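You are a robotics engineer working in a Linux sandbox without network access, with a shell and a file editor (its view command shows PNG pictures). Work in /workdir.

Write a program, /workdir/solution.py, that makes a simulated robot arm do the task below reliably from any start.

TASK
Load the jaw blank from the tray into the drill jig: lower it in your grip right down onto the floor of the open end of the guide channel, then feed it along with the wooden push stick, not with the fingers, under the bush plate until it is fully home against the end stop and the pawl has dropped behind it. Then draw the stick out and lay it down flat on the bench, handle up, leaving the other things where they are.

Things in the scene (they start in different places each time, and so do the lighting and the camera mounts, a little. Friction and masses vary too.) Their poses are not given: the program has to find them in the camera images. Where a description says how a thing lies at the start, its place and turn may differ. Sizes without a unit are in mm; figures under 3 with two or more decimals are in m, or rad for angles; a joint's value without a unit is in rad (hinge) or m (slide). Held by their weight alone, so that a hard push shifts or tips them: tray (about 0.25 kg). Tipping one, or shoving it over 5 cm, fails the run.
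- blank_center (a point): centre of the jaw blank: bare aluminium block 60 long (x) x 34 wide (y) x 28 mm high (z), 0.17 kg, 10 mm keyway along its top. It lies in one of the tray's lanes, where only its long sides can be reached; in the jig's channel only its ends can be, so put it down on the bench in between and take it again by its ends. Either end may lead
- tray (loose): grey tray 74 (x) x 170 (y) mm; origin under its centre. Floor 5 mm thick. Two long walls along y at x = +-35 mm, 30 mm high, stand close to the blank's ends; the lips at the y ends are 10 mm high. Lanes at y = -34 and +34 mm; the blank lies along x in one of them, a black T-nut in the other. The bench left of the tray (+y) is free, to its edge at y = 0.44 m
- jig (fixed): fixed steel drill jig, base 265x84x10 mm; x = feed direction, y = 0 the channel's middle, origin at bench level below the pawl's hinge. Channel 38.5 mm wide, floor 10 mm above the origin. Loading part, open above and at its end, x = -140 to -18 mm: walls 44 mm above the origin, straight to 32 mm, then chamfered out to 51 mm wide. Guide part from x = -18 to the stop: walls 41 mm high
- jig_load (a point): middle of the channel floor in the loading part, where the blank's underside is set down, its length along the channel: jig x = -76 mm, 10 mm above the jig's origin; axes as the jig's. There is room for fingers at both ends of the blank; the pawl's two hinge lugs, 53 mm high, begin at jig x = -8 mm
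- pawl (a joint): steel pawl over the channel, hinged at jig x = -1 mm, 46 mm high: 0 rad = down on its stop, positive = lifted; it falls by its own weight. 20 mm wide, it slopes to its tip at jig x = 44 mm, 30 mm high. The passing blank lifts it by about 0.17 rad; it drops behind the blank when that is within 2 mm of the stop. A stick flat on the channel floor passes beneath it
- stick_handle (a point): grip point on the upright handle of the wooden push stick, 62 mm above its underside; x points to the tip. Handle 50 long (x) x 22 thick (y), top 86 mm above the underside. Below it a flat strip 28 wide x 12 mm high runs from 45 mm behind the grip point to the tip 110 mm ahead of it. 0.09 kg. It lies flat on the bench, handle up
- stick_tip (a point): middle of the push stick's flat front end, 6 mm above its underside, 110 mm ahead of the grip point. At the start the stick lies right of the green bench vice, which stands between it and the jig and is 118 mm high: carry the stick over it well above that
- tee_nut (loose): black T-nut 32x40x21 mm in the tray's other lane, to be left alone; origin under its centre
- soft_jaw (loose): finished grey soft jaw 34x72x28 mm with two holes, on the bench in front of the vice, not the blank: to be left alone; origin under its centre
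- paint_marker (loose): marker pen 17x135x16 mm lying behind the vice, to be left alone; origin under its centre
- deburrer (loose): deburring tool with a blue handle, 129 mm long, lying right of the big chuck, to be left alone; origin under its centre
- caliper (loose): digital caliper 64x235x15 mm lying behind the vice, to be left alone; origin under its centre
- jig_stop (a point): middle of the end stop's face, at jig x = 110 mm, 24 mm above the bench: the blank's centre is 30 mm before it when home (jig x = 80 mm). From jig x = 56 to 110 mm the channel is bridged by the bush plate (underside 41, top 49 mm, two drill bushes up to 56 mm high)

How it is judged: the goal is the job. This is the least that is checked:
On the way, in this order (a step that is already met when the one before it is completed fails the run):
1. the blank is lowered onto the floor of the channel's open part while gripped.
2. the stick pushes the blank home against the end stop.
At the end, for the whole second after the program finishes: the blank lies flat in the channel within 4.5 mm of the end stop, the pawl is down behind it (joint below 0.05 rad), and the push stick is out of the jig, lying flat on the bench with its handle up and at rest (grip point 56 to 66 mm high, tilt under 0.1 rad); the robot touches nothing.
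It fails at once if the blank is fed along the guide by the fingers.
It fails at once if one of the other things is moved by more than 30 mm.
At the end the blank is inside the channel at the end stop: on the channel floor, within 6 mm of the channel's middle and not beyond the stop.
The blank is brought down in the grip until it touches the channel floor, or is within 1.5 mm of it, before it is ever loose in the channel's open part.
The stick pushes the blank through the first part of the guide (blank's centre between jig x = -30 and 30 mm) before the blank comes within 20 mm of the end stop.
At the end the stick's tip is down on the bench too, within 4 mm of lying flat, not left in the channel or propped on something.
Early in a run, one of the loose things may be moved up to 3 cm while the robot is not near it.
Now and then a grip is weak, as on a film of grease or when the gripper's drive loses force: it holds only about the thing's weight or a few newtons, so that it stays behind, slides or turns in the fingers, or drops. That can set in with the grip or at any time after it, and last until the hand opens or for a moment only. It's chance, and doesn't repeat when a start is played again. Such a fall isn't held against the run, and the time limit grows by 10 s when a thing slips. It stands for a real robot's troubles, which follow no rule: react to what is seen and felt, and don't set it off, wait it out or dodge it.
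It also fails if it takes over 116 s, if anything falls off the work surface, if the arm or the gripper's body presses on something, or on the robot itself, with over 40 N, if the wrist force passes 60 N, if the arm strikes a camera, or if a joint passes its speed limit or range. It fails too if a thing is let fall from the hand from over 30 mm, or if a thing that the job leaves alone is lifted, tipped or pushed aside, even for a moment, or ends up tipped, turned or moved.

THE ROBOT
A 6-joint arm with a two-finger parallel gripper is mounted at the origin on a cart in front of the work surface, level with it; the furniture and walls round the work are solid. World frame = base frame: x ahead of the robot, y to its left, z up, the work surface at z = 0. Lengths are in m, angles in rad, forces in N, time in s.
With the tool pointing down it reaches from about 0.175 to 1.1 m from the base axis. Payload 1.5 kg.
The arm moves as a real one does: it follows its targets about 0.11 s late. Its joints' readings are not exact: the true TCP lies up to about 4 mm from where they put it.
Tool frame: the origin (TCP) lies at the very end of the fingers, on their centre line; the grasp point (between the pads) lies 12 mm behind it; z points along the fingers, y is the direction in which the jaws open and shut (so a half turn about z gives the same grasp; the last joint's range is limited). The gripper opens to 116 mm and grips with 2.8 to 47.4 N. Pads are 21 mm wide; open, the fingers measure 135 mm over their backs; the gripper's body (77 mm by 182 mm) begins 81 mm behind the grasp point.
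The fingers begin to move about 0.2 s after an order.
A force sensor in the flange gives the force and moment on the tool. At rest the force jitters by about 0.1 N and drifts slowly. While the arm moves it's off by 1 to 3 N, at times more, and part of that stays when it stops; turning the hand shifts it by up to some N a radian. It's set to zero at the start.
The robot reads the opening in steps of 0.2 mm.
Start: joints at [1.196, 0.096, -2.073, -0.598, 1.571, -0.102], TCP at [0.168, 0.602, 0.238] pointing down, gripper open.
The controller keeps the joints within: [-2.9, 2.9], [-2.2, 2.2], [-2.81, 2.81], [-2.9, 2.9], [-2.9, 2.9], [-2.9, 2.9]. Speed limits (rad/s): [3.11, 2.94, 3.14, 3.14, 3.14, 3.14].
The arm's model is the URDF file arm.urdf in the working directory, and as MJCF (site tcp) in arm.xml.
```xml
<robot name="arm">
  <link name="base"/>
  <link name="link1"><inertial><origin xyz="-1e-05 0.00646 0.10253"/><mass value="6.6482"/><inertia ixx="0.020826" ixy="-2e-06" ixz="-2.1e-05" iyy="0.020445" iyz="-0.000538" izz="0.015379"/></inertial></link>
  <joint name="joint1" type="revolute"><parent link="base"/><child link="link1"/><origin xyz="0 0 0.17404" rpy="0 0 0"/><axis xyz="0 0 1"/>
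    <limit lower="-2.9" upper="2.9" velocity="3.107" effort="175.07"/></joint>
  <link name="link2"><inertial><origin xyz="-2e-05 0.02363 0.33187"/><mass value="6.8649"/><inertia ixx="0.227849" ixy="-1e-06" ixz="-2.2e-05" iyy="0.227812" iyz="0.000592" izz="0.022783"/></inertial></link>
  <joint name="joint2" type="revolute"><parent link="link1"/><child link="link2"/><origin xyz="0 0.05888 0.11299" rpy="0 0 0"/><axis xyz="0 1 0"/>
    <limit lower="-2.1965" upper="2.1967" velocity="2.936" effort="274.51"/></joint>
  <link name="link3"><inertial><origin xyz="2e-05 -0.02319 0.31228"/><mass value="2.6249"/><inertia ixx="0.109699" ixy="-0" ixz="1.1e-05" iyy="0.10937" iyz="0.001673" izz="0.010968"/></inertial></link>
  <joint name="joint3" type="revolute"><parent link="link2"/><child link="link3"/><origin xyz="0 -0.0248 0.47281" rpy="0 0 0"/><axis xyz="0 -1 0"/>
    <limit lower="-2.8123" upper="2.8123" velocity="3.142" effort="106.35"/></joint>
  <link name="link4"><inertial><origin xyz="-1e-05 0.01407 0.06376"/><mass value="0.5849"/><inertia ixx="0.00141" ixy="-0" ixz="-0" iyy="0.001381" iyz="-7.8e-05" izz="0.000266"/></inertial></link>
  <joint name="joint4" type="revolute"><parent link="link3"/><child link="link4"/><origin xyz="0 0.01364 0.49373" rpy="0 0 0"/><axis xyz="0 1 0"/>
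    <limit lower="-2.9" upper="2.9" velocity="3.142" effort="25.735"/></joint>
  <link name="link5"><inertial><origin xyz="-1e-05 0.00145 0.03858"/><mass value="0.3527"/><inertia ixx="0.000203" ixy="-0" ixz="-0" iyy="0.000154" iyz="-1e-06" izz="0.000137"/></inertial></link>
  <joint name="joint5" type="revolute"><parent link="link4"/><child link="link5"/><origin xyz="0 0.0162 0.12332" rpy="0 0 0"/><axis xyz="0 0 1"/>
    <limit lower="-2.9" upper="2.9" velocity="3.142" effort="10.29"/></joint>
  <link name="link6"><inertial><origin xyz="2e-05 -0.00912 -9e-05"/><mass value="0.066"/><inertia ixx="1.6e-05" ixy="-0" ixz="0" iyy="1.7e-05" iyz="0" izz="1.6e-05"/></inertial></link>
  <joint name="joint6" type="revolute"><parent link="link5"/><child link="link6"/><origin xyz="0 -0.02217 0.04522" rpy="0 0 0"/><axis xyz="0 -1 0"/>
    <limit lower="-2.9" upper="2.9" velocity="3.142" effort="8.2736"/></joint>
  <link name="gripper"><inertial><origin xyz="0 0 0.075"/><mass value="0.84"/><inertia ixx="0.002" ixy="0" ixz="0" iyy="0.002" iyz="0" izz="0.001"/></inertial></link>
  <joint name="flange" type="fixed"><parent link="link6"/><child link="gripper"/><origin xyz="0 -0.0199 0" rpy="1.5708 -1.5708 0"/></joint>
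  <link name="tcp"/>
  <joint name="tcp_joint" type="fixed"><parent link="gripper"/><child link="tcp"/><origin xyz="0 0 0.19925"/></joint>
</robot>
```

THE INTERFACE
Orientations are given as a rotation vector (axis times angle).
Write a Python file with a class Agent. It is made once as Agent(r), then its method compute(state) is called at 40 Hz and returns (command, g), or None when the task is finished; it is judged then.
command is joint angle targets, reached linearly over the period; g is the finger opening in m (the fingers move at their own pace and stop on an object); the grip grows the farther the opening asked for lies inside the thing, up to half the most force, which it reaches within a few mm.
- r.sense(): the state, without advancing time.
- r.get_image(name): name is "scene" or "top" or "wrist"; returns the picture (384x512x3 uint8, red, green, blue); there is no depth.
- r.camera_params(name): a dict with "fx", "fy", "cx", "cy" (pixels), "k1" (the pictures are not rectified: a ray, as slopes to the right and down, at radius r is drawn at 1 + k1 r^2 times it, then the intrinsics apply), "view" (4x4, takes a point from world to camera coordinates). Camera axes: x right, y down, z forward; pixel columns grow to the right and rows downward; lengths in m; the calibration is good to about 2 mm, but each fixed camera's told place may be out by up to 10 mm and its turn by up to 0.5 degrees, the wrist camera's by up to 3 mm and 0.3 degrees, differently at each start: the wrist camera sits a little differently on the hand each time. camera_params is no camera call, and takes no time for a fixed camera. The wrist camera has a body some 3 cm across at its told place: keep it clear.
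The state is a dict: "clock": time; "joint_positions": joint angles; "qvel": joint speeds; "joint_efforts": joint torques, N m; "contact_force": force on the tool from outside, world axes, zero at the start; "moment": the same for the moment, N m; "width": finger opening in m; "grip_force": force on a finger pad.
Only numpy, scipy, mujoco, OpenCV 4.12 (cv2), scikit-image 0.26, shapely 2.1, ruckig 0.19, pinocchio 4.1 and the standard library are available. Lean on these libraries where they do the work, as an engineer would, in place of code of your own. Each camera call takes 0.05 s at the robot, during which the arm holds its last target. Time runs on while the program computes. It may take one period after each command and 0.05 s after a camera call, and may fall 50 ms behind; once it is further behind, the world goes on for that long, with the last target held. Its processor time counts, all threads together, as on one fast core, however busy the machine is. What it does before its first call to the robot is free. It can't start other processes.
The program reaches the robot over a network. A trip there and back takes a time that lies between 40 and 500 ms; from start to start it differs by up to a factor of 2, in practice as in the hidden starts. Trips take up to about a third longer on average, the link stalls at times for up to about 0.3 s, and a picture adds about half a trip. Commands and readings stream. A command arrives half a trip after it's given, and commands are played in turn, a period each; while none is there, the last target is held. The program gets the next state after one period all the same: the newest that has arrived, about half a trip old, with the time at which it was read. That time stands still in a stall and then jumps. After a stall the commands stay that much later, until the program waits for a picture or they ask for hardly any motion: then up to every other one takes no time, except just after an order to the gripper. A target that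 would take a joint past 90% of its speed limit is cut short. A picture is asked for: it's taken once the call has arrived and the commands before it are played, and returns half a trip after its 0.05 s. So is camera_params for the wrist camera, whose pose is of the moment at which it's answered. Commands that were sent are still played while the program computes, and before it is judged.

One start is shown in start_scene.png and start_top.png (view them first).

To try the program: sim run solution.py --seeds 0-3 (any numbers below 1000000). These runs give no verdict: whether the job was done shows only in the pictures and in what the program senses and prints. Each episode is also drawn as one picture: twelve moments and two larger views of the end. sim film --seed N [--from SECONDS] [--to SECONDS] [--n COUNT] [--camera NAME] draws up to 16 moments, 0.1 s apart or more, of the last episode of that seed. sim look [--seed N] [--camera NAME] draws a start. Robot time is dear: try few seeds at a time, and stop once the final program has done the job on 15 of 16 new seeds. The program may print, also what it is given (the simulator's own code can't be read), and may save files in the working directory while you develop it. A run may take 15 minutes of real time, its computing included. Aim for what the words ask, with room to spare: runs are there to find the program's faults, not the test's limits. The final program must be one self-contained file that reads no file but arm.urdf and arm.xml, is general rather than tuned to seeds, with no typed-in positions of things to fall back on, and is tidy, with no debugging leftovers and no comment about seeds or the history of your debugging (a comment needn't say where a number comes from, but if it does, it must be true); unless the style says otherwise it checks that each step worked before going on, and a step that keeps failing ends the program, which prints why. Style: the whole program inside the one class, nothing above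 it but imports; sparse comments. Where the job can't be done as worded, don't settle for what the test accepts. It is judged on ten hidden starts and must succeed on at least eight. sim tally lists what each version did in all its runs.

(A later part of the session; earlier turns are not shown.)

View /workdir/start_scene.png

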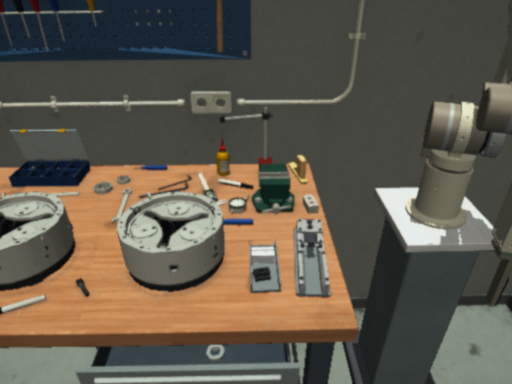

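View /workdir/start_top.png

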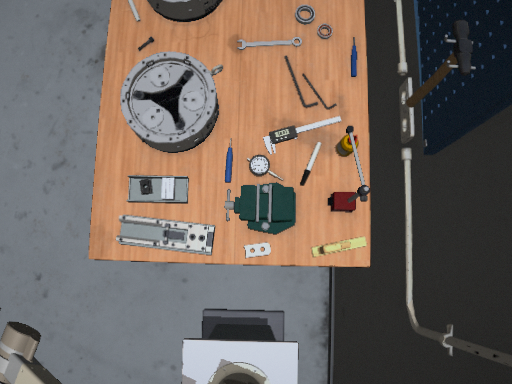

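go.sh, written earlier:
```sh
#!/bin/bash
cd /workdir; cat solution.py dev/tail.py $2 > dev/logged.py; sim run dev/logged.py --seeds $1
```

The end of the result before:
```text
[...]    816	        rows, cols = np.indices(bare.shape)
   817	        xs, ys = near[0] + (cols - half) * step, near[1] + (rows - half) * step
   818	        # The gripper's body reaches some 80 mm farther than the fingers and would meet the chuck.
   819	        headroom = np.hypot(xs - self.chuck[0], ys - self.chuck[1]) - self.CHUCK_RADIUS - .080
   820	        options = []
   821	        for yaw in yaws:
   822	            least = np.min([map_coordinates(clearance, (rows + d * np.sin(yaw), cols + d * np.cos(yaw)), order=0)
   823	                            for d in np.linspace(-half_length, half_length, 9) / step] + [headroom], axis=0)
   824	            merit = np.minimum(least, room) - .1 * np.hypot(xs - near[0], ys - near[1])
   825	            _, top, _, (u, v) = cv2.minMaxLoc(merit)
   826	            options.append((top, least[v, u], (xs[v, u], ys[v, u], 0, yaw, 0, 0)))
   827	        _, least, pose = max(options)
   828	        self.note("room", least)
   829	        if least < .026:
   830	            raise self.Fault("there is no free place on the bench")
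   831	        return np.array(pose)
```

```bash
cd /workdir && python - <<'E'
import re
s=open('solution.py').read()
s=s.replace("    def note(self, *a):\n        pass\n\n","")
s=re.sub(r"^ *self\.note\(.*\)\n","",s,flags=re.M)
s=s.replace("self.chuck, share = self.fit_outline(shot, -shot.wood, [drum]","self.chuck, _ = self.fit_outline(shot, -shot.wood, [drum]")
s=s.replace("x, y, z, yaw = self.relative(self.jig, self.blank)[:4]\n","x, y, _, yaw = self.relative(self.jig, self.blank)[:4]\n")
s=s.replace("        rise = np.median(after - before, axis=1)\n        return rise.max()\n","        return np.median(after - before, axis=1).max()\n")
s=s.replace("""        reached = self.tip()[0]
        self.pushed = stopped and reached > self.HOME_REAR_X - .003
""","""        self.pushed = stopped and self.tip()[0] > self.HOME_REAR_X - .003
""")
s=s.replace("        self.pose = np.zeros(6)\n","        self.pose, self.push = np.zeros(6), np.zeros(3)\n")
open('solution.py','w').write(s)
E
grep -n -i "note\|seed\|debug" solution.py; awk 'length>120{print FILENAME": "FNR": "length}' solution.py; python - <<'E'
import ast
t=ast.parse(open('/workdir/solution.py').read())
for f in ast.walk(t):
    if isinstance(f,ast.FunctionDef):
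        st={n.id for n in ast.walk(f) if isinstance(n,ast.Name) and isinstance(n.ctx,ast.Store)}
        ld={n.id for n in ast.walk(f) if isinstance(n,ast.Name) and isinstance(n.ctx,ast.Load)}
        ar={a.arg for a in f.args.args}
        u=(st|ar)-ld-{'_','self'}
        if u: print(f.name,u)
src=open('/workdir/solution.py').read()
c=[n for n in t.body if isinstance(n,ast.ClassDef)][0]
for n in c.body:
    names=[n.name] if hasattr(n,'name') else [x.id for x in ast.walk(n) if isinstance(x,ast.Name) and isinstance(x.ctx,ast.Store) and x.id.isupper()]
    for k in names:
        if 'self.'+k not in src: print('unused',k)
E
diff dev/noted.py solution.py | grep '^>' ; md5sum solution.py
```

```bash
cd /workdir && sim tally | tail -40
```

```text
unused __init__
unused compute
>         self.pose, self.push = np.zeros(6), np.zeros(3)
>         self.chuck, _ = self.fit_outline(shot, -shot.wood, [drum], chuck, (0, 1))
>         x, y, _, yaw = self.relative(self.jig, self.blank)[:4]
>         self.pushed = stopped and self.tip()[0] > self.HOME_REAR_X - .003
>         return np.median(after - before, axis=1).max()
b2937edb9ceb363763c8fded40d331fb  solution.py
```

```text
versions 1-2: 2 runs
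version 3, dev/logged.py: 1 runs, on seeds 0; peak wrist force 15 N, highest fall 0 mm, largest shift of a thing to be left alone 2 mm
version 4, dev/logged.py: 3 runs, on seeds 20-22; peak wrist force 43 N, highest fall 5 mm, largest shift of a thing to be left alone 78 mm
version 5, dev/logged.py: 3 runs, on seeds 20-22; peak wrist force 14 N, highest fall 0 mm, largest shift of a thing to be left alone 0 mm
version 6, dev/logged.py: 9 runs, on seeds 20,100-107; peak wrist force 24 N, highest fall 0 mm, largest shift of a thing to be left alone 2 mm
version 7, dev/logged.py: 1 runs, on seeds 107; peak wrist force 2 N, highest fall 7 mm, largest shift of a thing to be left alone 2 mm
version 8, dev/logged.py: 1 runs, on seeds 102; peak wrist force 24 N, highest fall 15 mm, largest shift of a thing to be left alone 0 mm
version 9, dev/logged.py: 1 runs, on seeds 106; peak wrist force 29 N, highest fall 16 mm, largest shift of a thing to be left alone 1 mm
version 10, dev/logged.py: 1 runs, on seeds 107; peak wrist force 24 N, highest fall 0 mm, largest shift of a thing to be left alone 2 mm
version 11, dev/logged.py: 1 runs, on seeds 103; peak wrist force 12 N, highest fall 131 mm, largest shift of a thing to be left alone 1 mm
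version 12, dev/logged.py: 1 runs, on seeds 105; peak wrist force 19 N, highest fall 45 mm, largest shift of a thing to be left alone 1 mm
version 13, dev/logged.py: 1 runs, on seeds 104; peak wrist force 13 N, highest fall 0 mm, largest shift of a thing to be left alone 1 mm
version 14, dev/logged.py: 1 runs, on seeds 101; peak wrist force 14 N, highest fall 0 mm, largest shift of a thing to be left alone 0 mm
The program as it stands hasn't run.
```

```bash
cd /workdir && time sim run solution.py --seeds 200-203
```

```text
seed 200: ran (79.02 s, 0.51 s of it while the program computed)
  peaks (forces smoothed over 0.04 s; joint_speed as a share of its limit): {'wrist_N': 11.22, 'joint_speed': 0.57}
  printed:
    Done: the blank is home, the pawl is down and the stick lies on the bench
seed 201: ran (78.89 s, 0.51 s of it while the program computed)
  peaks (forces smoothed over 0.04 s; joint_speed as a share of its limit): {'wrist_N': 11.87, 'joint_speed': 0.6}
  printed:
    Done: the blank is home, the pawl is down and the stick lies on the bench
seed 202: ran (76.57 s, 0.52 s of it while the program computed)
  peaks (forces smoothed over 0.04 s; joint_speed as a share of its limit): {'wrist_N': 9.5, 'joint_speed': 0.54}
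  printed:
    Done: the blank is home, the pawl is down and the stick lies on the bench
seed 203: ran (84.0 s, 0.47 s of it while the program computed)
  peaks (forces smoothed over 0.04 s; joint_speed as a share of its limit): {'wrist_N': 18.65, 'joint_speed': 0.63}
  printed:
    Stopped: the pawl does not show to be down
seed 200 drawn, picture: /workdir/pics/film_30_200.png
seed 201 drawn, picture: /workdir/pics/film_30_201.png
seed 202 drawn, picture: /workdir/pics/film_30_202.png
seed 203 drawn, picture: /workdir/pics/film_30_203.png
4 run

real	0m45.040s
user	0m0.023s
sys	0m0.007s
```

View /workdir/pics/film_30_203.png

```bash
cd /workdir && cat dev/go.sh dev/tail.py dev/view.py dev/ed.py; sim tally | tail -3
```

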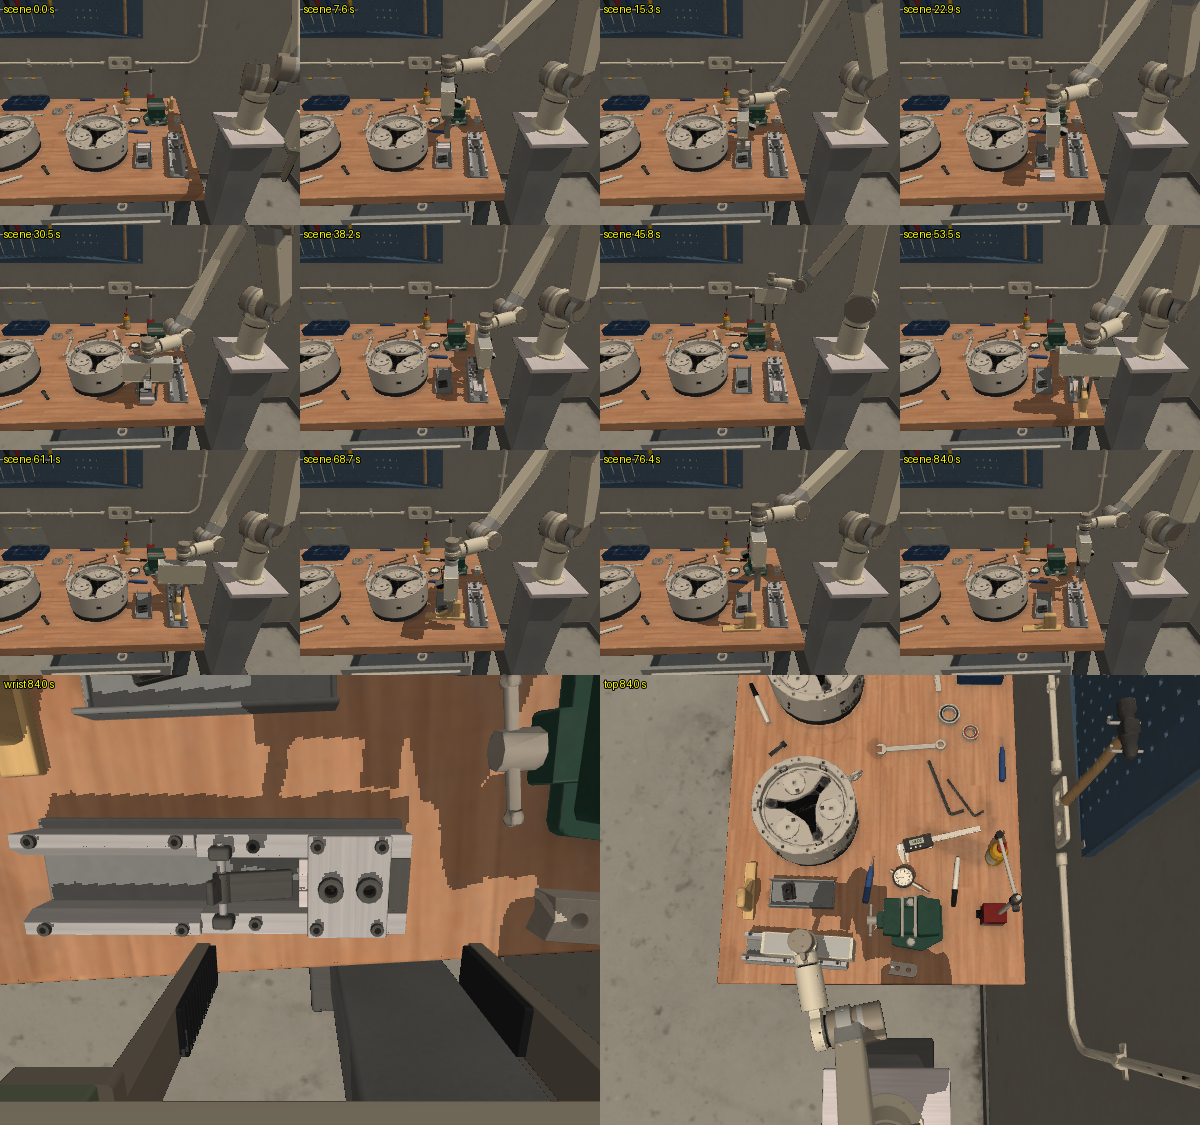

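```text
#!/bin/bash
cd /workdir; cat solution.py dev/tail.py $2 > dev/logged.py; sim run dev/logged.py --seeds $1


import pickle as _pk, time as _tm, os as _os
_Base = Agent
def _fmt(a):
    if isinstance(a,(float,np.floating)): return '%.4f'%a
    if isinstance(a,(list,tuple)): return '('+' '.join(_fmt(x) for x in a)+')'
    if isinstance(a,np.ndarray): return np.array2string(a,precision=4,suppress_small=True)
    return str(a)
class Agent(_Base):
    def __init__(s,r):
        s.L=[];s.S=[];s.N=[]
        super().__init__(r)
    def note(s,*a):
        print('%6.2f'%s.state['clock'],*[_fmt(x) for x in a])
    def develop(s,name,image,hand):
        s.S.append(dict(name=name,im=image,hand=hand,t=s.state['clock'],mount=s.mount.copy(),pose=s.pose.copy(),width=s.state['width'],
             **{k:np.copy(getattr(s,k)) for k in('jig','blank','stick','tray') if hasattr(s,k)}))
        return super().develop(name,image,hand)
    def inject(s,out): return out
    def compute(s,st):
        out=None
        g=st['grip_force']
        if s.held and abs(g-getattr(s,'_g',g))>5: s.note('GRIPFORCE',g,st['width'],s.tcp[:3])
        s._g=g
        try:
            out=super().compute(st)
            if out is not None: out=s.inject(out)
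        finally:
            s.L.append((st,s.pose.copy(),s.tcp.copy(),s.opening))
            if out is None or st['clock']>114:
                k='%d'%(abs(s.lens['top']['view'][0,3])*1e6)
                _pk.dump(dict(L=s.L,S=s.S,lens=s.lens),open('data/run_%s.pkl'%k,'wb'))
                if out is None: print('saved',k)
        return out
from off import *
D=pickle.load(open(f'data/run_{sys.argv[1]}.pkl','rb'));L=D['L']
if sys.argv[2]=='im':
    idx=[int(x) for x in sys.argv[3:]] or range(len(D['S']))
    sc=.8 if len(idx)>9 else 1 if len(idx)>4 else 1.6
    I=[cv2.putText(cv2.resize(D['S'][k]['im'][...,::-1],None,fx=sc,fy=sc,interpolation=cv2.INTER_CUBIC),'%d t=%.1f'%(k,D['S'][k]['t']),(3,16),0,.6,(0,0,255),2) for k in idx]
    sheet('/tmp/a.png',I,4 if len(idx)>9 else 3 if len(idx)>4 else 2)
else:
    t0,t1=map(float,sys.argv[3:5]);L=[l for l in L if t0<=l[0]['clock']<=t1]
    t=[l[0]['clock'] for l in L];P=np.array([l[1] for l in L]);T=np.array([l[2] for l in L])
    g=lambda k:np.array([l[0][k] for l in L])
    plot('/tmp/b.png',t,[('xy',np.c_[P[:,:2],T[:,:2]]),('z mm',np.c_[P[:,2],T[:,2]]*1e3),('err mm',np.clip((T-P)[:,:3]*1e3,-4,4)),('F',g('contact_force')),('M',g('moment')),('width/grip',np.c_[g('width')*1e3,[l[3]*1e3 for l in L],g('grip_force')])])
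s=open('/workdir/solution.py').read()
def rep(a,b):
    global s
    assert s.count(a)>=1,a
    s=s.replace(a,b)
def between(a,b,new):
    global s
    i=s.index(a);j=s.index(b,i);s=s[:i]+new+s[j:]
def save(): open('/workdir/solution.py','w').write(s)
version 13, dev/logged.py: 1 runs, on seeds 104; peak wrist force 13 N, highest fall 0 mm, largest shift of a thing to be left alone 1 mm
version 14, dev/logged.py: 1 runs, on seeds 101; peak wrist force 14 N, highest fall 0 mm, largest shift of a thing to be left alone 0 mm
version 15, solution.py as it stands: 4 runs, on seeds 200-203; peak wrist force 19 N, highest fall 0 mm, largest shift of a thing to be left alone 1 mm
```

```bash
cd /workdir && sed -i 's/cat solution.py/cat dev\/noted.py/' dev/go.sh && dev/go.sh 203 | tail -40; cat dev/off.py; ls -t data/*.pkl | head -40
```

```text
      6.34 calibrate [-1.5079  1.2619  4.7117 -0.0456  1.3329 -4.7435 -2.1508 -1.9419 -0.5876] 0.1414 (12 12)
      8.30 tray [0.593  0.2272 0.     3.1082 0.     0.    ] 1.0000
      8.30 blank [0.593  0.1955 0.005  3.0889 0.     0.    ] 0.9981 1.0000
     10.56 refit [-0.9127 -0.0102] 0.3331 11
     10.56 blank [0.5924 0.1947 0.005  3.0801 0.     0.    ] 0.9991 1.0000
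     10.56 lean [0.0355 0.0548 0.0748]
     14.34 grip 0.0338 23.6961
     15.16 room 0.0510
     15.16 rest [ 0.5784  0.3612  0.     -0.0334  0.      0.    ]
     20.51 contact [-1.3331  0.0637  4.0192] 0.0018
     23.99 refit [ 0.2761 -0.3432] 0.3396 5
     23.99 blank [ 0.5801  0.3618  0.     -0.0325  0.      0.    ] 1.0000 1.0000
     23.99 lean [0.0352]
     29.24 grip 0.0598 23.7012
     36.54 contact [-0.9811  0.0171  3.8291] 0.0014
     36.54 floor 0.0108 -0.9801
     39.59 refit [0.859  0.1689] 0.5835 9
     39.59 blank [ 0.4493  0.301   0.01   -1.6381  0.      0.    ] 0.9902 1.0000
     39.59 in jig -0.0772 0.0008 0.0100 -6.2828
     43.12 stick 0.7493 [ 0.4314 -0.1933  0.      4.6436  0.      0.    ] 1.0000
     43.12 lean [0.0189 0.0331 0.0479 0.0579 0.073  0.0879 0.0998]
     47.85 grip 0.0220 23.6991
     49.11 edge -0.0005 0.7821
     54.25 edge -0.0020 1.0000
     54.25 edge -0.0010 1.0000
     62.80 contact [-1.0174  6.2693  0.8689] 0.0025
     62.80 home True 0.0504 0.0122
     66.45 edge -0.0015 0.9852
     66.45 edge -0.0010 1.0000
     66.45 room 0.0407
     66.45 spot [0.6021 0.3661 0.     0.     0.     0.    ]
     72.49 contact [-0.8382 -1.2168  4.2527] 0.0025
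     76.55 stick 0.7373 [ 0.5692  0.3652  0.     -0.0006  0.      0.    ] 1.0000
     79.38 refit [-0.3821  0.9563] 0.4103 10
     79.38 edge -0.0012 2.9686
     79.38 pawl 0.0276 0.3556
    Done: the blank is home, the pawl is down and the stick lies on the bench
    saved 21440
seed 203 drawn, picture: /workdir/pics/film_31_203.png
1 run
import sys,time;sys.path[:0]=['/workdir','/workdir/dev']
from common import *
import solution
class R:
    def __init__(s,lens,st): s.lens=lens; s.st=st; s.im=None
    def sense(s): return s.st
    def camera_params(s,n): return s.lens[n]
    def get_image(s,n): return s.im
def fmt(a):
    if isinstance(a,(float,np.floating)): return '%.4f'%a
    if isinstance(a,(list,tuple)): return '('+' '.join(fmt(x) for x in a)+')'
    return str(a)
class A(solution.Agent):
    def note(s,*a): print('  ',*[fmt(x) for x in a])
def show(a,shot,raw,items,scale=2):
    lens=a.lens['wrist'];K=np.array([[lens["fx"], 0, lens["cx"]], [0, lens["fy"], lens["cy"]], [0, 0, 1]])
    im=cv2.undistort(np.ascontiguousarray(raw[...,::-1]),K,np.array([lens['k1'],0,0,0]),None,shot.matrix)
    im=cv2.resize(im,None,fx=scale,fy=scale,interpolation=cv2.INTER_CUBIC)
    for pose,bodies in items:
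        for b in bodies:
            p=((a.project(shot,a.place(pose,b))+.5)*scale-.5)*16
            cv2.polylines(im,[cv2.convexHull(p.astype(np.int32))],True,(0,0,255),1,cv2.LINE_AA,4)
    return im
def sheet(path,I,n=2):
    I=list(I)
    while len(I)%n:I.append(0*I[0])
    cv2.imwrite(path,np.vstack([np.hstack(I[i:i+n]) for i in range(0,len(I),n)]))
data/run_21440.pkl
data/run_45893.pkl
data/run_3848.pkl
data/run_25828.pkl
data/run_18925.pkl
data/run_12038.pkl
data/run_44630.pkl
data/run_18439.pkl
data/run_60069.pkl
data/run_35965.pkl
data/run_26673.pkl
data/run_39158.pkl
data/run_496762.pkl
data/ba.pkl
data/p1.pkl
data/p0.pkl
```

```bash
cd /workdir && cat > dev/t_pawl.py <<'E'
from off import *
import glob
I=[]
for f in sorted(glob.glob('data/run_*.pkl')):
    D=pickle.load(open(f,'rb'))
    a=A(R(D['lens'],D['L'][0][0]))
    for s in D['S'][-2:]:
        if 'jig' not in s: continue
        a.jig=s['jig'].copy();a.mount=s['mount']
        cam=(s['hand']@a.mount)[:3,3]
        rel=a.relative(a.jig,np.r_[cam,0,0,0])[:3]
        if abs(rel[0]-.05)>.01 or abs(abs(rel[1])-.07)>.01: continue
        shot=a.develop('wrist',s['im'],s['hand']);a.refit_jig(shot)
        hinge=a.at(a.jig,-.001,0,.046)
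        pawl,share=a.fit_outline(shot,-shot.light,[a.PAWL],hinge,(4,),(6,3))
        print(f,rel.round(3),round(pawl[4],3),round(share,2))
        im=show(a,shot,s['im'],[],4)
        c=(a.project(shot,a.at(a.jig,.03,0,.035)[:3])*4).astype(int)
        im=im[c[1]-190:c[1]+190,c[0]-200:c[0]+200]
        im=(255*(im/255.)**.7).astype(np.uint8)
        I.append(cv2.putText(im.copy(),'%s %.2f %.2f'%(f[9:-4],pawl[4],share),(3,16),0,.6,(0,0,255),2))
sheet('/tmp/a.png',I,4)
E
cd /workdir && PYTHONPATH=dev python dev/t_pawl.py
```

View /tmp/a.png

```text
Traceback (most recent call last):
  File "/workdir/dev/t_pawl.py", line 1, in <module>
    from off import *
  File "/workdir/dev/off.py", line 2, in <module>
    from common import *
  File "/workdir/dev/common.py", line 1, in <module>
    import numpy as np, cv2, pickle, mujoco
ModuleNotFoundError: No module named 'cv2'
```

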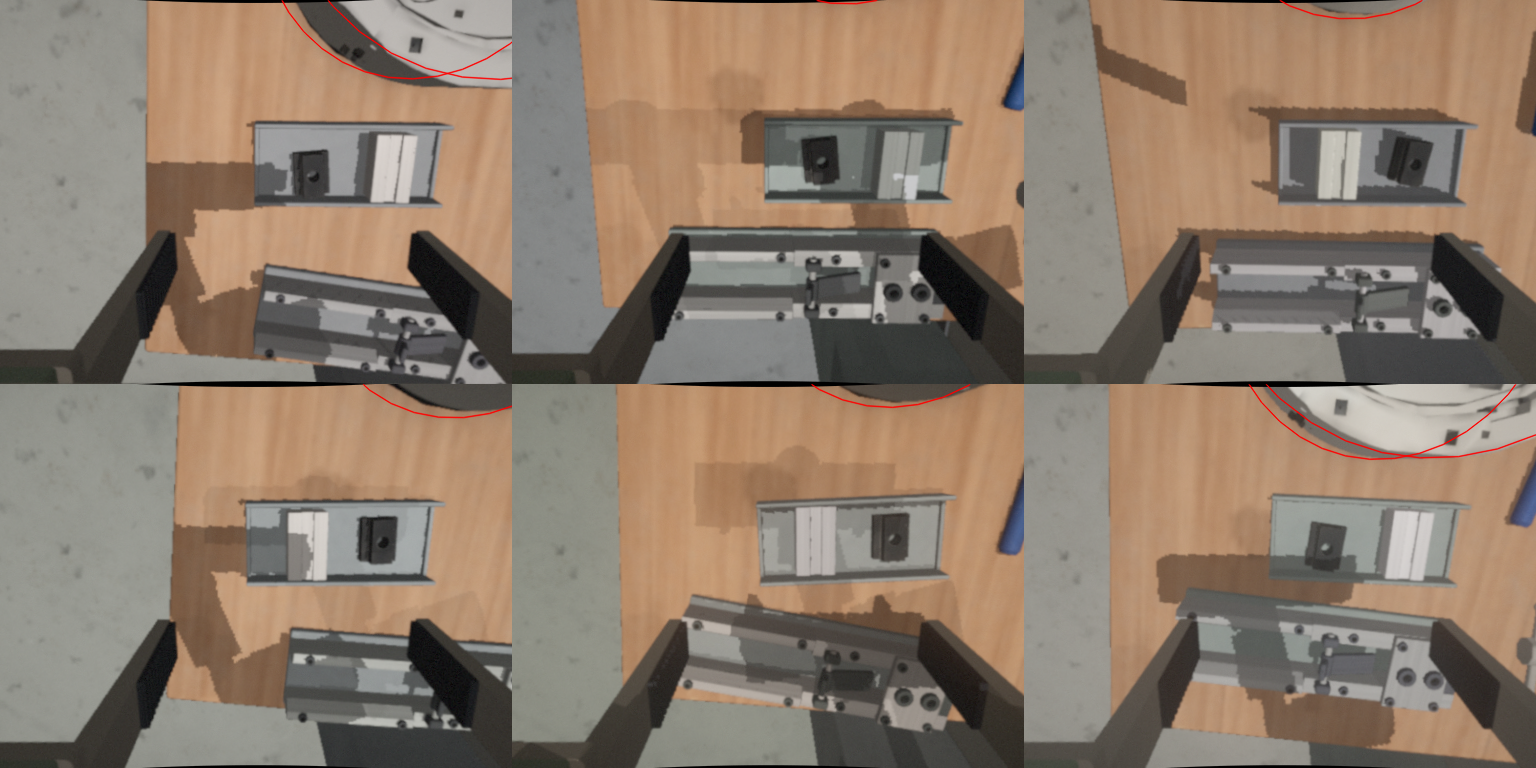

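```bash
cd /workdir && python dev/t_pawl.py
```

View /tmp/a.png

```text
data/run_12038.pkl [ 0.05  -0.07   0.312] 0.003 0.59
data/run_18439.pkl [ 0.05  -0.07   0.314] 0.001 0.4
data/run_18925.pkl [ 0.05  -0.07   0.311] 0.018 0.56
data/run_21440.pkl [ 0.05  -0.07   0.314] 0.028 0.36
data/run_26673.pkl [ 0.05  -0.07   0.293] 0.032 0.5
data/run_35965.pkl [ 0.05  -0.07   0.291] 0.012 0.76
data/run_3848.pkl [ 0.05  -0.07   0.311] -0.004 0.84
data/run_39158.pkl [ 0.05  -0.07   0.291] 0.017 0.64
data/run_44630.pkl [ 0.05 -0.07  0.31] 0.005 0.53
data/run_45893.pkl [ 0.05  -0.07   0.309] -0.201 0.69
data/run_45893.pkl [0.05  0.07  0.309] -0.182 0.69
data/run_60069.pkl [ 0.05  -0.07   0.292] 0.035 0.48
```

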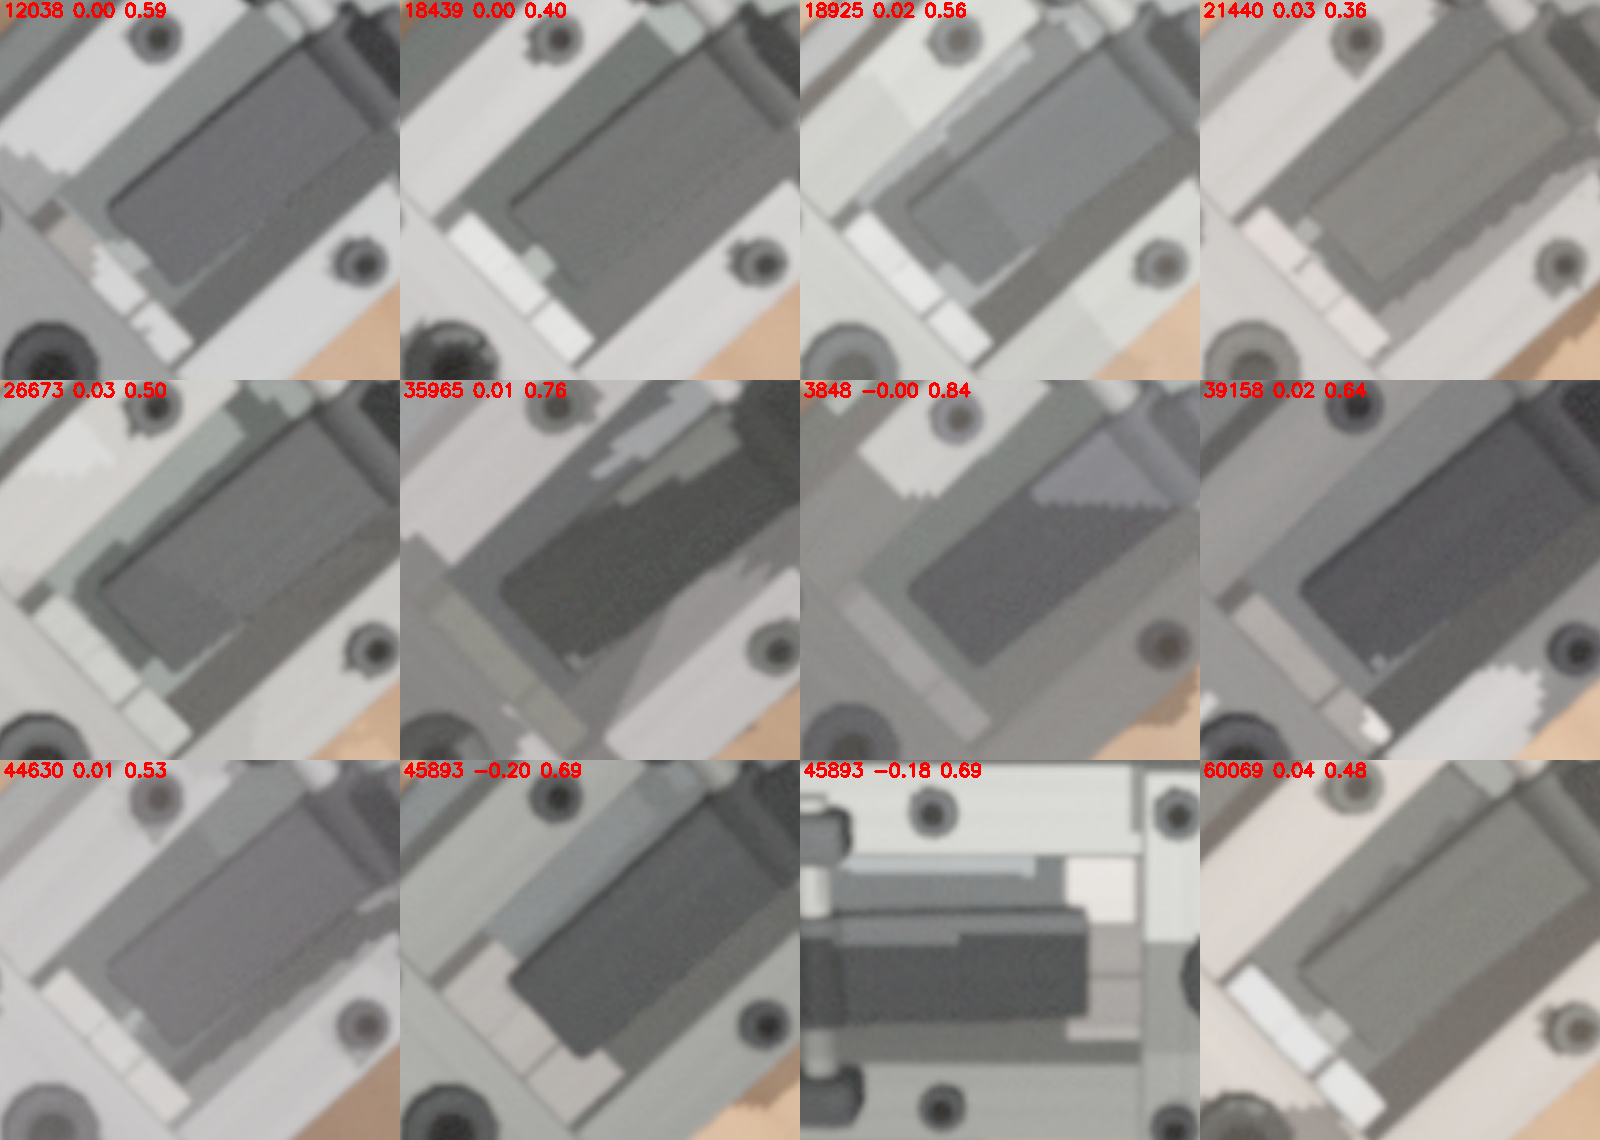

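```bash
cd /workdir && cat > dev/t_pawl2.py <<'E'
from off import *
import glob
from scipy.ndimage import map_coordinates
np.set_printoptions(linewidth=200,precision=2,suppress=True)
lifts=np.arange(-.06,.281,.02)
print(' '*18,lifts)
for f in sorted(glob.glob('data/run_*.pkl')):
    D=pickle.load(open(f,'rb'))
    a=A(R(D['lens'],D['L'][0][0]))
    for s in D['S'][-2:]:
        if 'jig' not in s: continue
        a.jig=s['jig'].copy();a.mount=s['mount']
        cam=(s['hand']@a.mount)[:3,3]
        rel=a.relative(a.jig,np.r_[cam,0,0,0])[:3]
        if abs(rel[0]-.05)>.01 or abs(abs(rel[1])-.07)>.01: continue
        shot=a.develop('wrist',s['im'],s['hand']);a.refit_jig(shot)
        side=np.sign(rel[1])
        hinge=a.at(a.jig,-.001,0,.046)
        g=.0008
        side_p=np.array([[(x,side*(.010+d),-.005-(x-.008)*12/38) for x in np.linspace(.025,.044,12)] for d in (-g,g)])
        tip_p=np.array([[(.046+d,y,-.0155) for y in np.linspace(-.008,.008,12)] for d in (-g,g)])
        for nm,P in (('side',side_p),('tip',tip_p)):
            sc=[]
            for l in lifts:
                px=a.project(shot,a.place(hinge+(0,0,0,0,-l,0),P.reshape(-1,3)))
                i,o=map_coordinates(shot.light,px.T[::-1],order=1).reshape(2,-1)
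                sc.append(np.median(o-i))
            print('%6s %4s %5.2f'%(f[9:-4],nm,lifts[np.argmax(sc)]),np.array(sc))
E
python dev/t_pawl2.py
```

```bash
cd /workdir && cat > dev/idle.py <<'E'
class Agent:
    def __init__(s,r): s.q=r.sense()['joint_positions']
    def compute(s,st): return None if st['clock']>22 else (s.q,.116)
E
sim run dev/idle.py --seeds 107; sim tally | tail -3
```

```text
                   [-0.06 -0.04 -0.02  0.    0.02  0.04  0.06  0.08  0.1   0.12  0.14  0.16  0.18  0.2   0.22  0.24  0.26  0.28]
 12038 side  0.04 [ 1.28  1.5   1.7   1.89  1.98  2.02  1.98  1.83  1.58  1.22  0.83  0.47  0.16 -0.12 -0.43 -0.73 -0.92 -0.95]
 12038  tip  0.00 [0.95 1.22 1.23 1.26 1.16 1.   0.73 0.54 0.38 0.26 0.19 0.16 0.19 0.19 0.19 0.24 0.31 0.33]
 18439 side  0.02 [ 0.85  0.97  1.08  1.17  1.21  1.18  1.1   0.96  0.76  0.5   0.23 -0.05 -0.27 -0.5  -0.74 -0.93 -1.07 -1.11]
 18439  tip  0.26 [0.42 0.59 0.64 0.59 0.53 0.48 0.44 0.41 0.35 0.27 0.32 0.39 0.49 0.6  0.67 0.73 0.85 0.85]
 18925 side  0.00 [ 0.65  0.7   0.75  0.8   0.76  0.7   0.6   0.47  0.29  0.14 -0.03 -0.23 -0.37 -0.48 -0.56 -0.67 -0.7  -0.7 ]
 18925  tip  0.24 [-0.08  0.03  0.21  0.33  0.39  0.4   0.37  0.32  0.27  0.21  0.21  0.24  0.29  0.33  0.37  0.41  0.41  0.4 ]
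 21440 side -0.02 [ 0.38  0.39  0.4   0.39  0.36  0.32  0.22  0.1  -0.02 -0.17 -0.3  -0.42 -0.51 -0.57 -0.59 -0.59 -0.58 -0.59]
 21440  tip  0.28 [-0.23 -0.18 -0.08  0.05  0.15  0.21  0.22  0.2   0.22  0.2   0.2   0.22  0.31  0.37  0.44  0.5   0.53  0.6 ]
 26673 side -0.06 [ 1.51  1.44  1.35  1.3   1.18  1.09  0.84  0.57  0.25 -0.12 -0.41 -0.65 -0.91 -1.1  -1.23 -1.16 -1.11 -0.98]
 26673  tip  0.28 [-0.36 -0.16  0.07  0.33  0.46  0.48  0.43  0.41  0.34  0.29  0.33  0.36  0.44  0.49  0.57  0.63  0.68  0.75]
 35965 side  0.04 [0.73 0.88 1.05 1.19 1.29 1.36 1.33 1.28 1.17 1.03 0.89 0.79 0.6  0.42 0.29 0.19 0.11 0.06]
 35965  tip -0.02 [1.01 1.24 1.28 1.22 1.06 0.84 0.63 0.44 0.31 0.19 0.15 0.11 0.1  0.1  0.1  0.1  0.12 0.13]
  3848 side  0.08 [0.52 0.64 0.77 0.89 0.98 1.04 1.07 1.08 1.06 1.   0.91 0.78 0.66 0.53 0.4  0.29 0.19 0.13]
  3848  tip -0.02 [0.89 1.01 1.03 0.95 0.79 0.63 0.48 0.37 0.27 0.21 0.17 0.16 0.16 0.16 0.18 0.19 0.2  0.21]
 39158 side  0.06 [ 1.1   1.39  1.67  1.92  2.11  2.24  2.26  2.18  2.03  1.74  1.45  1.16  0.85  0.51  0.27  0.12 -0.1  -0.29]
 39158  tip -0.02 [1.48 1.76 1.81 1.65 1.37 1.03 0.72 0.47 0.3  0.2  0.13 0.09 0.05 0.05 0.07 0.08 0.08 0.11]
 44630 side  0.00 [ 0.56  0.62  0.66  0.69  0.67  0.62  0.55  0.44  0.32  0.23  0.13  0.02 -0.09 -0.18 -0.24 -0.28 -0.3  -0.29]
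 44630  tip  0.00 [0.42 0.47 0.56 0.58 0.55 0.49 0.4  0.31 0.25 0.21 0.18 0.2  0.22 0.28 0.32 0.39 0.42 0.46]
 45893 side  0.22 [0.51 0.57 0.61 0.66 0.72 0.83 0.94 1.08 1.26 1.45 1.66 1.86 2.01 2.13 2.2  2.17 2.06 1.9 ]
 45893  tip  0.02 [1.07 1.65 2.17 2.55 2.74 2.73 2.49 2.18 1.81 1.46 1.18 0.95 0.79 0.65 0.55 0.48 0.43 0.35]
 45893 side  0.20 [0.07 0.09 0.15 0.24 0.35 0.45 0.56 0.7  0.9  1.07 1.22 1.31 1.36 1.39 1.28 1.19 1.11 0.88]
 45893  tip  0.04 [0.74 1.33 1.81 2.33 2.44 2.54 2.44 2.18 1.93 1.61 1.35 1.15 0.94 0.77 0.62 0.53 0.49 0.45]
 60069 side -0.04 [ 1.11  1.13  1.11  1.09  1.01  0.84  0.68  0.49  0.25  0.   -0.24 -0.44 -0.66 -0.87 -0.98 -1.01 -1.03 -0.97]
 60069  tip  0.02 [0.42 0.65 0.67 0.76 0.84 0.79 0.66 0.49 0.32 0.19 0.15 0.18 0.22 0.25 0.31 0.43 0.49 0.42]
```

```text
seed 107: ran (23.53 s)
  peaks (forces smoothed over 0.04 s; joint_speed as a share of its limit): {'wrist_N': 0.03, 'joint_speed': 0.0}
seed 107 drawn, picture: /workdir/pics/film_32_107.png
1 run
version 15, solution.py as it stands: 4 runs, on seeds 200-203; peak wrist force 19 N, highest fall 0 mm, largest shift of a thing to be left alone 1 mm
version 16, dev/logged.py: 1 runs, on seeds 203; peak wrist force 19 N, highest fall 0 mm, largest shift of a thing to be left alone 0 mm
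version 17, dev/idle.py: 1 runs, on seeds 107; peak wrist force 0 N, highest fall 0 mm, largest shift of a thing to be left alone 0 mm
```

```bash
cd /workdir && cat > dev/t_shift.py <<'E'
from off import *
import glob
np.set_printoptions(linewidth=200,precision=4,suppress=True)
for f in sorted(glob.glob('data/run_*.pkl')):
    D=pickle.load(open(f,'rb'))
    S=D['S'];L=D['L']
    if len(S)<6 or 'blank' not in S[5]: continue
    a=A(R(D['lens'],L[0][0]))
    out=[]
    for k,s in enumerate(S[4:],4):
        a.jig=s['jig'].copy();a.mount=s['mount']
        shot=a.develop('wrist',s['im'],s['hand'])
        px=a.project(shot,a.place(s['tray'],np.vstack(a.tray_bodies)))
        if px.min()<0 or px[:,0].max()>512 or px[:,1].max()>384: continue
        p,sh=a.fit_outline(shot,-shot.wood,a.tray_bodies,s['tray'])
        if sh>.7: out.append('t%.0f %s'%(s['t'],(a.relative(s['tray'],p)[[0,1,3]]*1e3).round(1)))
    w=np.array([l[0]['width'] for l in L]);t=np.array([l[0]['clock'] for l in L]);F=np.array([l[0]['contact_force'] for l in L])
    i=np.argmax((w<.036)&(t>8))
    print(f[9:-4],'end %.0f'%t[-1],'grip t %.1f'%t[i],'blank in tray',(a.relative(S[5]['tray'],S[4]['blank'])[[0,1,3]]*1e3).round(1),*out)
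E
python dev/t_shift.py
```

```text
12038 end 93 grip t 12.9 blank in tray [    3.   -136.3 -3141.7] t68 [-0.   1.5  6.8] t70 [-1.   1.8  6.9] t91 [ 0.3  0.9 -3. ]
18439 end 100 grip t 13.0 blank in tray [  17.3 -135.9 3141.5] t97 [-0.5  0.1  4.6]
18925 end 93 grip t 13.2 blank in tray [  17.9 -133.5 3141.5] t91 [-1.4  0.2 12.5]
21440 end 79 grip t 14.3 blank in tray [ -1.   31.6 -19.3] t11 [0.5 1.  1.2] t77 [0.2 1.8 7.5]
25828 end 85 grip t 12.2 blank in tray [  -0.9   35.1 3157.3] t19 [0.4 0.3 0.2] t82 [-0.2  1.4 11.6] t84 [-0.5  1.6 10.5] t85 [-0.4  1.5 10.8]
26673 end 91 grip t 13.7 blank in tray [  -1.8   33.2 3116.1] t18 [0.6 0.4 2.8] t88 [-0.3  1.4 10.3]
35965 end 76 grip t 12.6 blank in tray [  4.9 135.9   0. ] t64 [ 0.3 -0.2  5.9] t74 [ 0.3 -1.   1.1]
3848 end 81 grip t 13.8 blank in tray [  -7.5 -169.  3141.6] t78 [ 0.2  0.9 12.4]
39158 end 74 grip t 12.8 blank in tray [  19.  -135.5 3141.6] t71 [-0.8  0.5  3.5]
44630 end 106 grip t 12.9 blank in tray [ -2.4 136.5   0.4] t74 [ 0.6 -1.8 -5.2] t104 [ 0.1 -1.2 -3.5]
45893 end 80 grip t 15.0 blank in tray [ 0.3 31.1 13.8] t11 [ 0.4 -0.1  2.3] t74 [ 1.1 -0.7 -1.5]
496762 end 94 grip t 12.8 blank in tray [  -1.3   35.5 3126.3] t17 [-0.8  0.4 -0.4]
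60069 end 75 grip t 13.0 blank in tray [ 10.5 135.8   0. ] t73 [ 1.2 -1.6  3.3]
```

```bash
cd /workdir && cat > dev/t_shift2.py <<'E'
from off import *
import glob
I=[]
for f in sorted(glob.glob('data/run_*.pkl')):
    D=pickle.load(open(f,'rb'));L=D['L']
    if len(D['S'])<6: continue
    w=np.array([l[0]['width'] for l in L]);t=np.array([l[0]['clock'] for l in L]);F=np.array([l[0]['contact_force'] for l in L]);T=np.array([l[2] for l in L]);P=np.array([l[1] for l in L])
    i=np.argmax((w<.036)&(t>8));m=(t>t[i]-1.3)&(t<t[i]+2.3)
    j=np.argmax(m)+15
    im=np.full((250,400,3),255,np.uint8)
    def ln(y,c,sc,o=125): cv2.polylines(im,[np.c_[(t[m]-t[m][0])*110,o-y[m]*sc].astype(np.int32)],False,c,1,cv2.LINE_AA)
    cv2.line(im,(0,125),(400,125),(200,200,200))
    ln(F[:,0]-F[j,0],(0,0,255),30);ln(F[:,1]-F[j,1],(0,160,0),30);ln(F[:,2]-F[j,2],(255,0,0),30)
    ln(w*1e3-34,(0,0,0),3,245);ln(T[:,2]*1e3,(200,0,200),3,245);ln((T[:,0]-T[i,0])*1e3,(0,140,255),10,50)
    cv2.putText(im,f[9:-4],(3,14),0,.5,(0,0,0));cv2.rectangle(im,(0,0),(399,249),(0,0,0));I.append(im)
sheet('/tmp/a.png',I,4)
E
python dev/t_shift2.py
```

View /tmp/a.png

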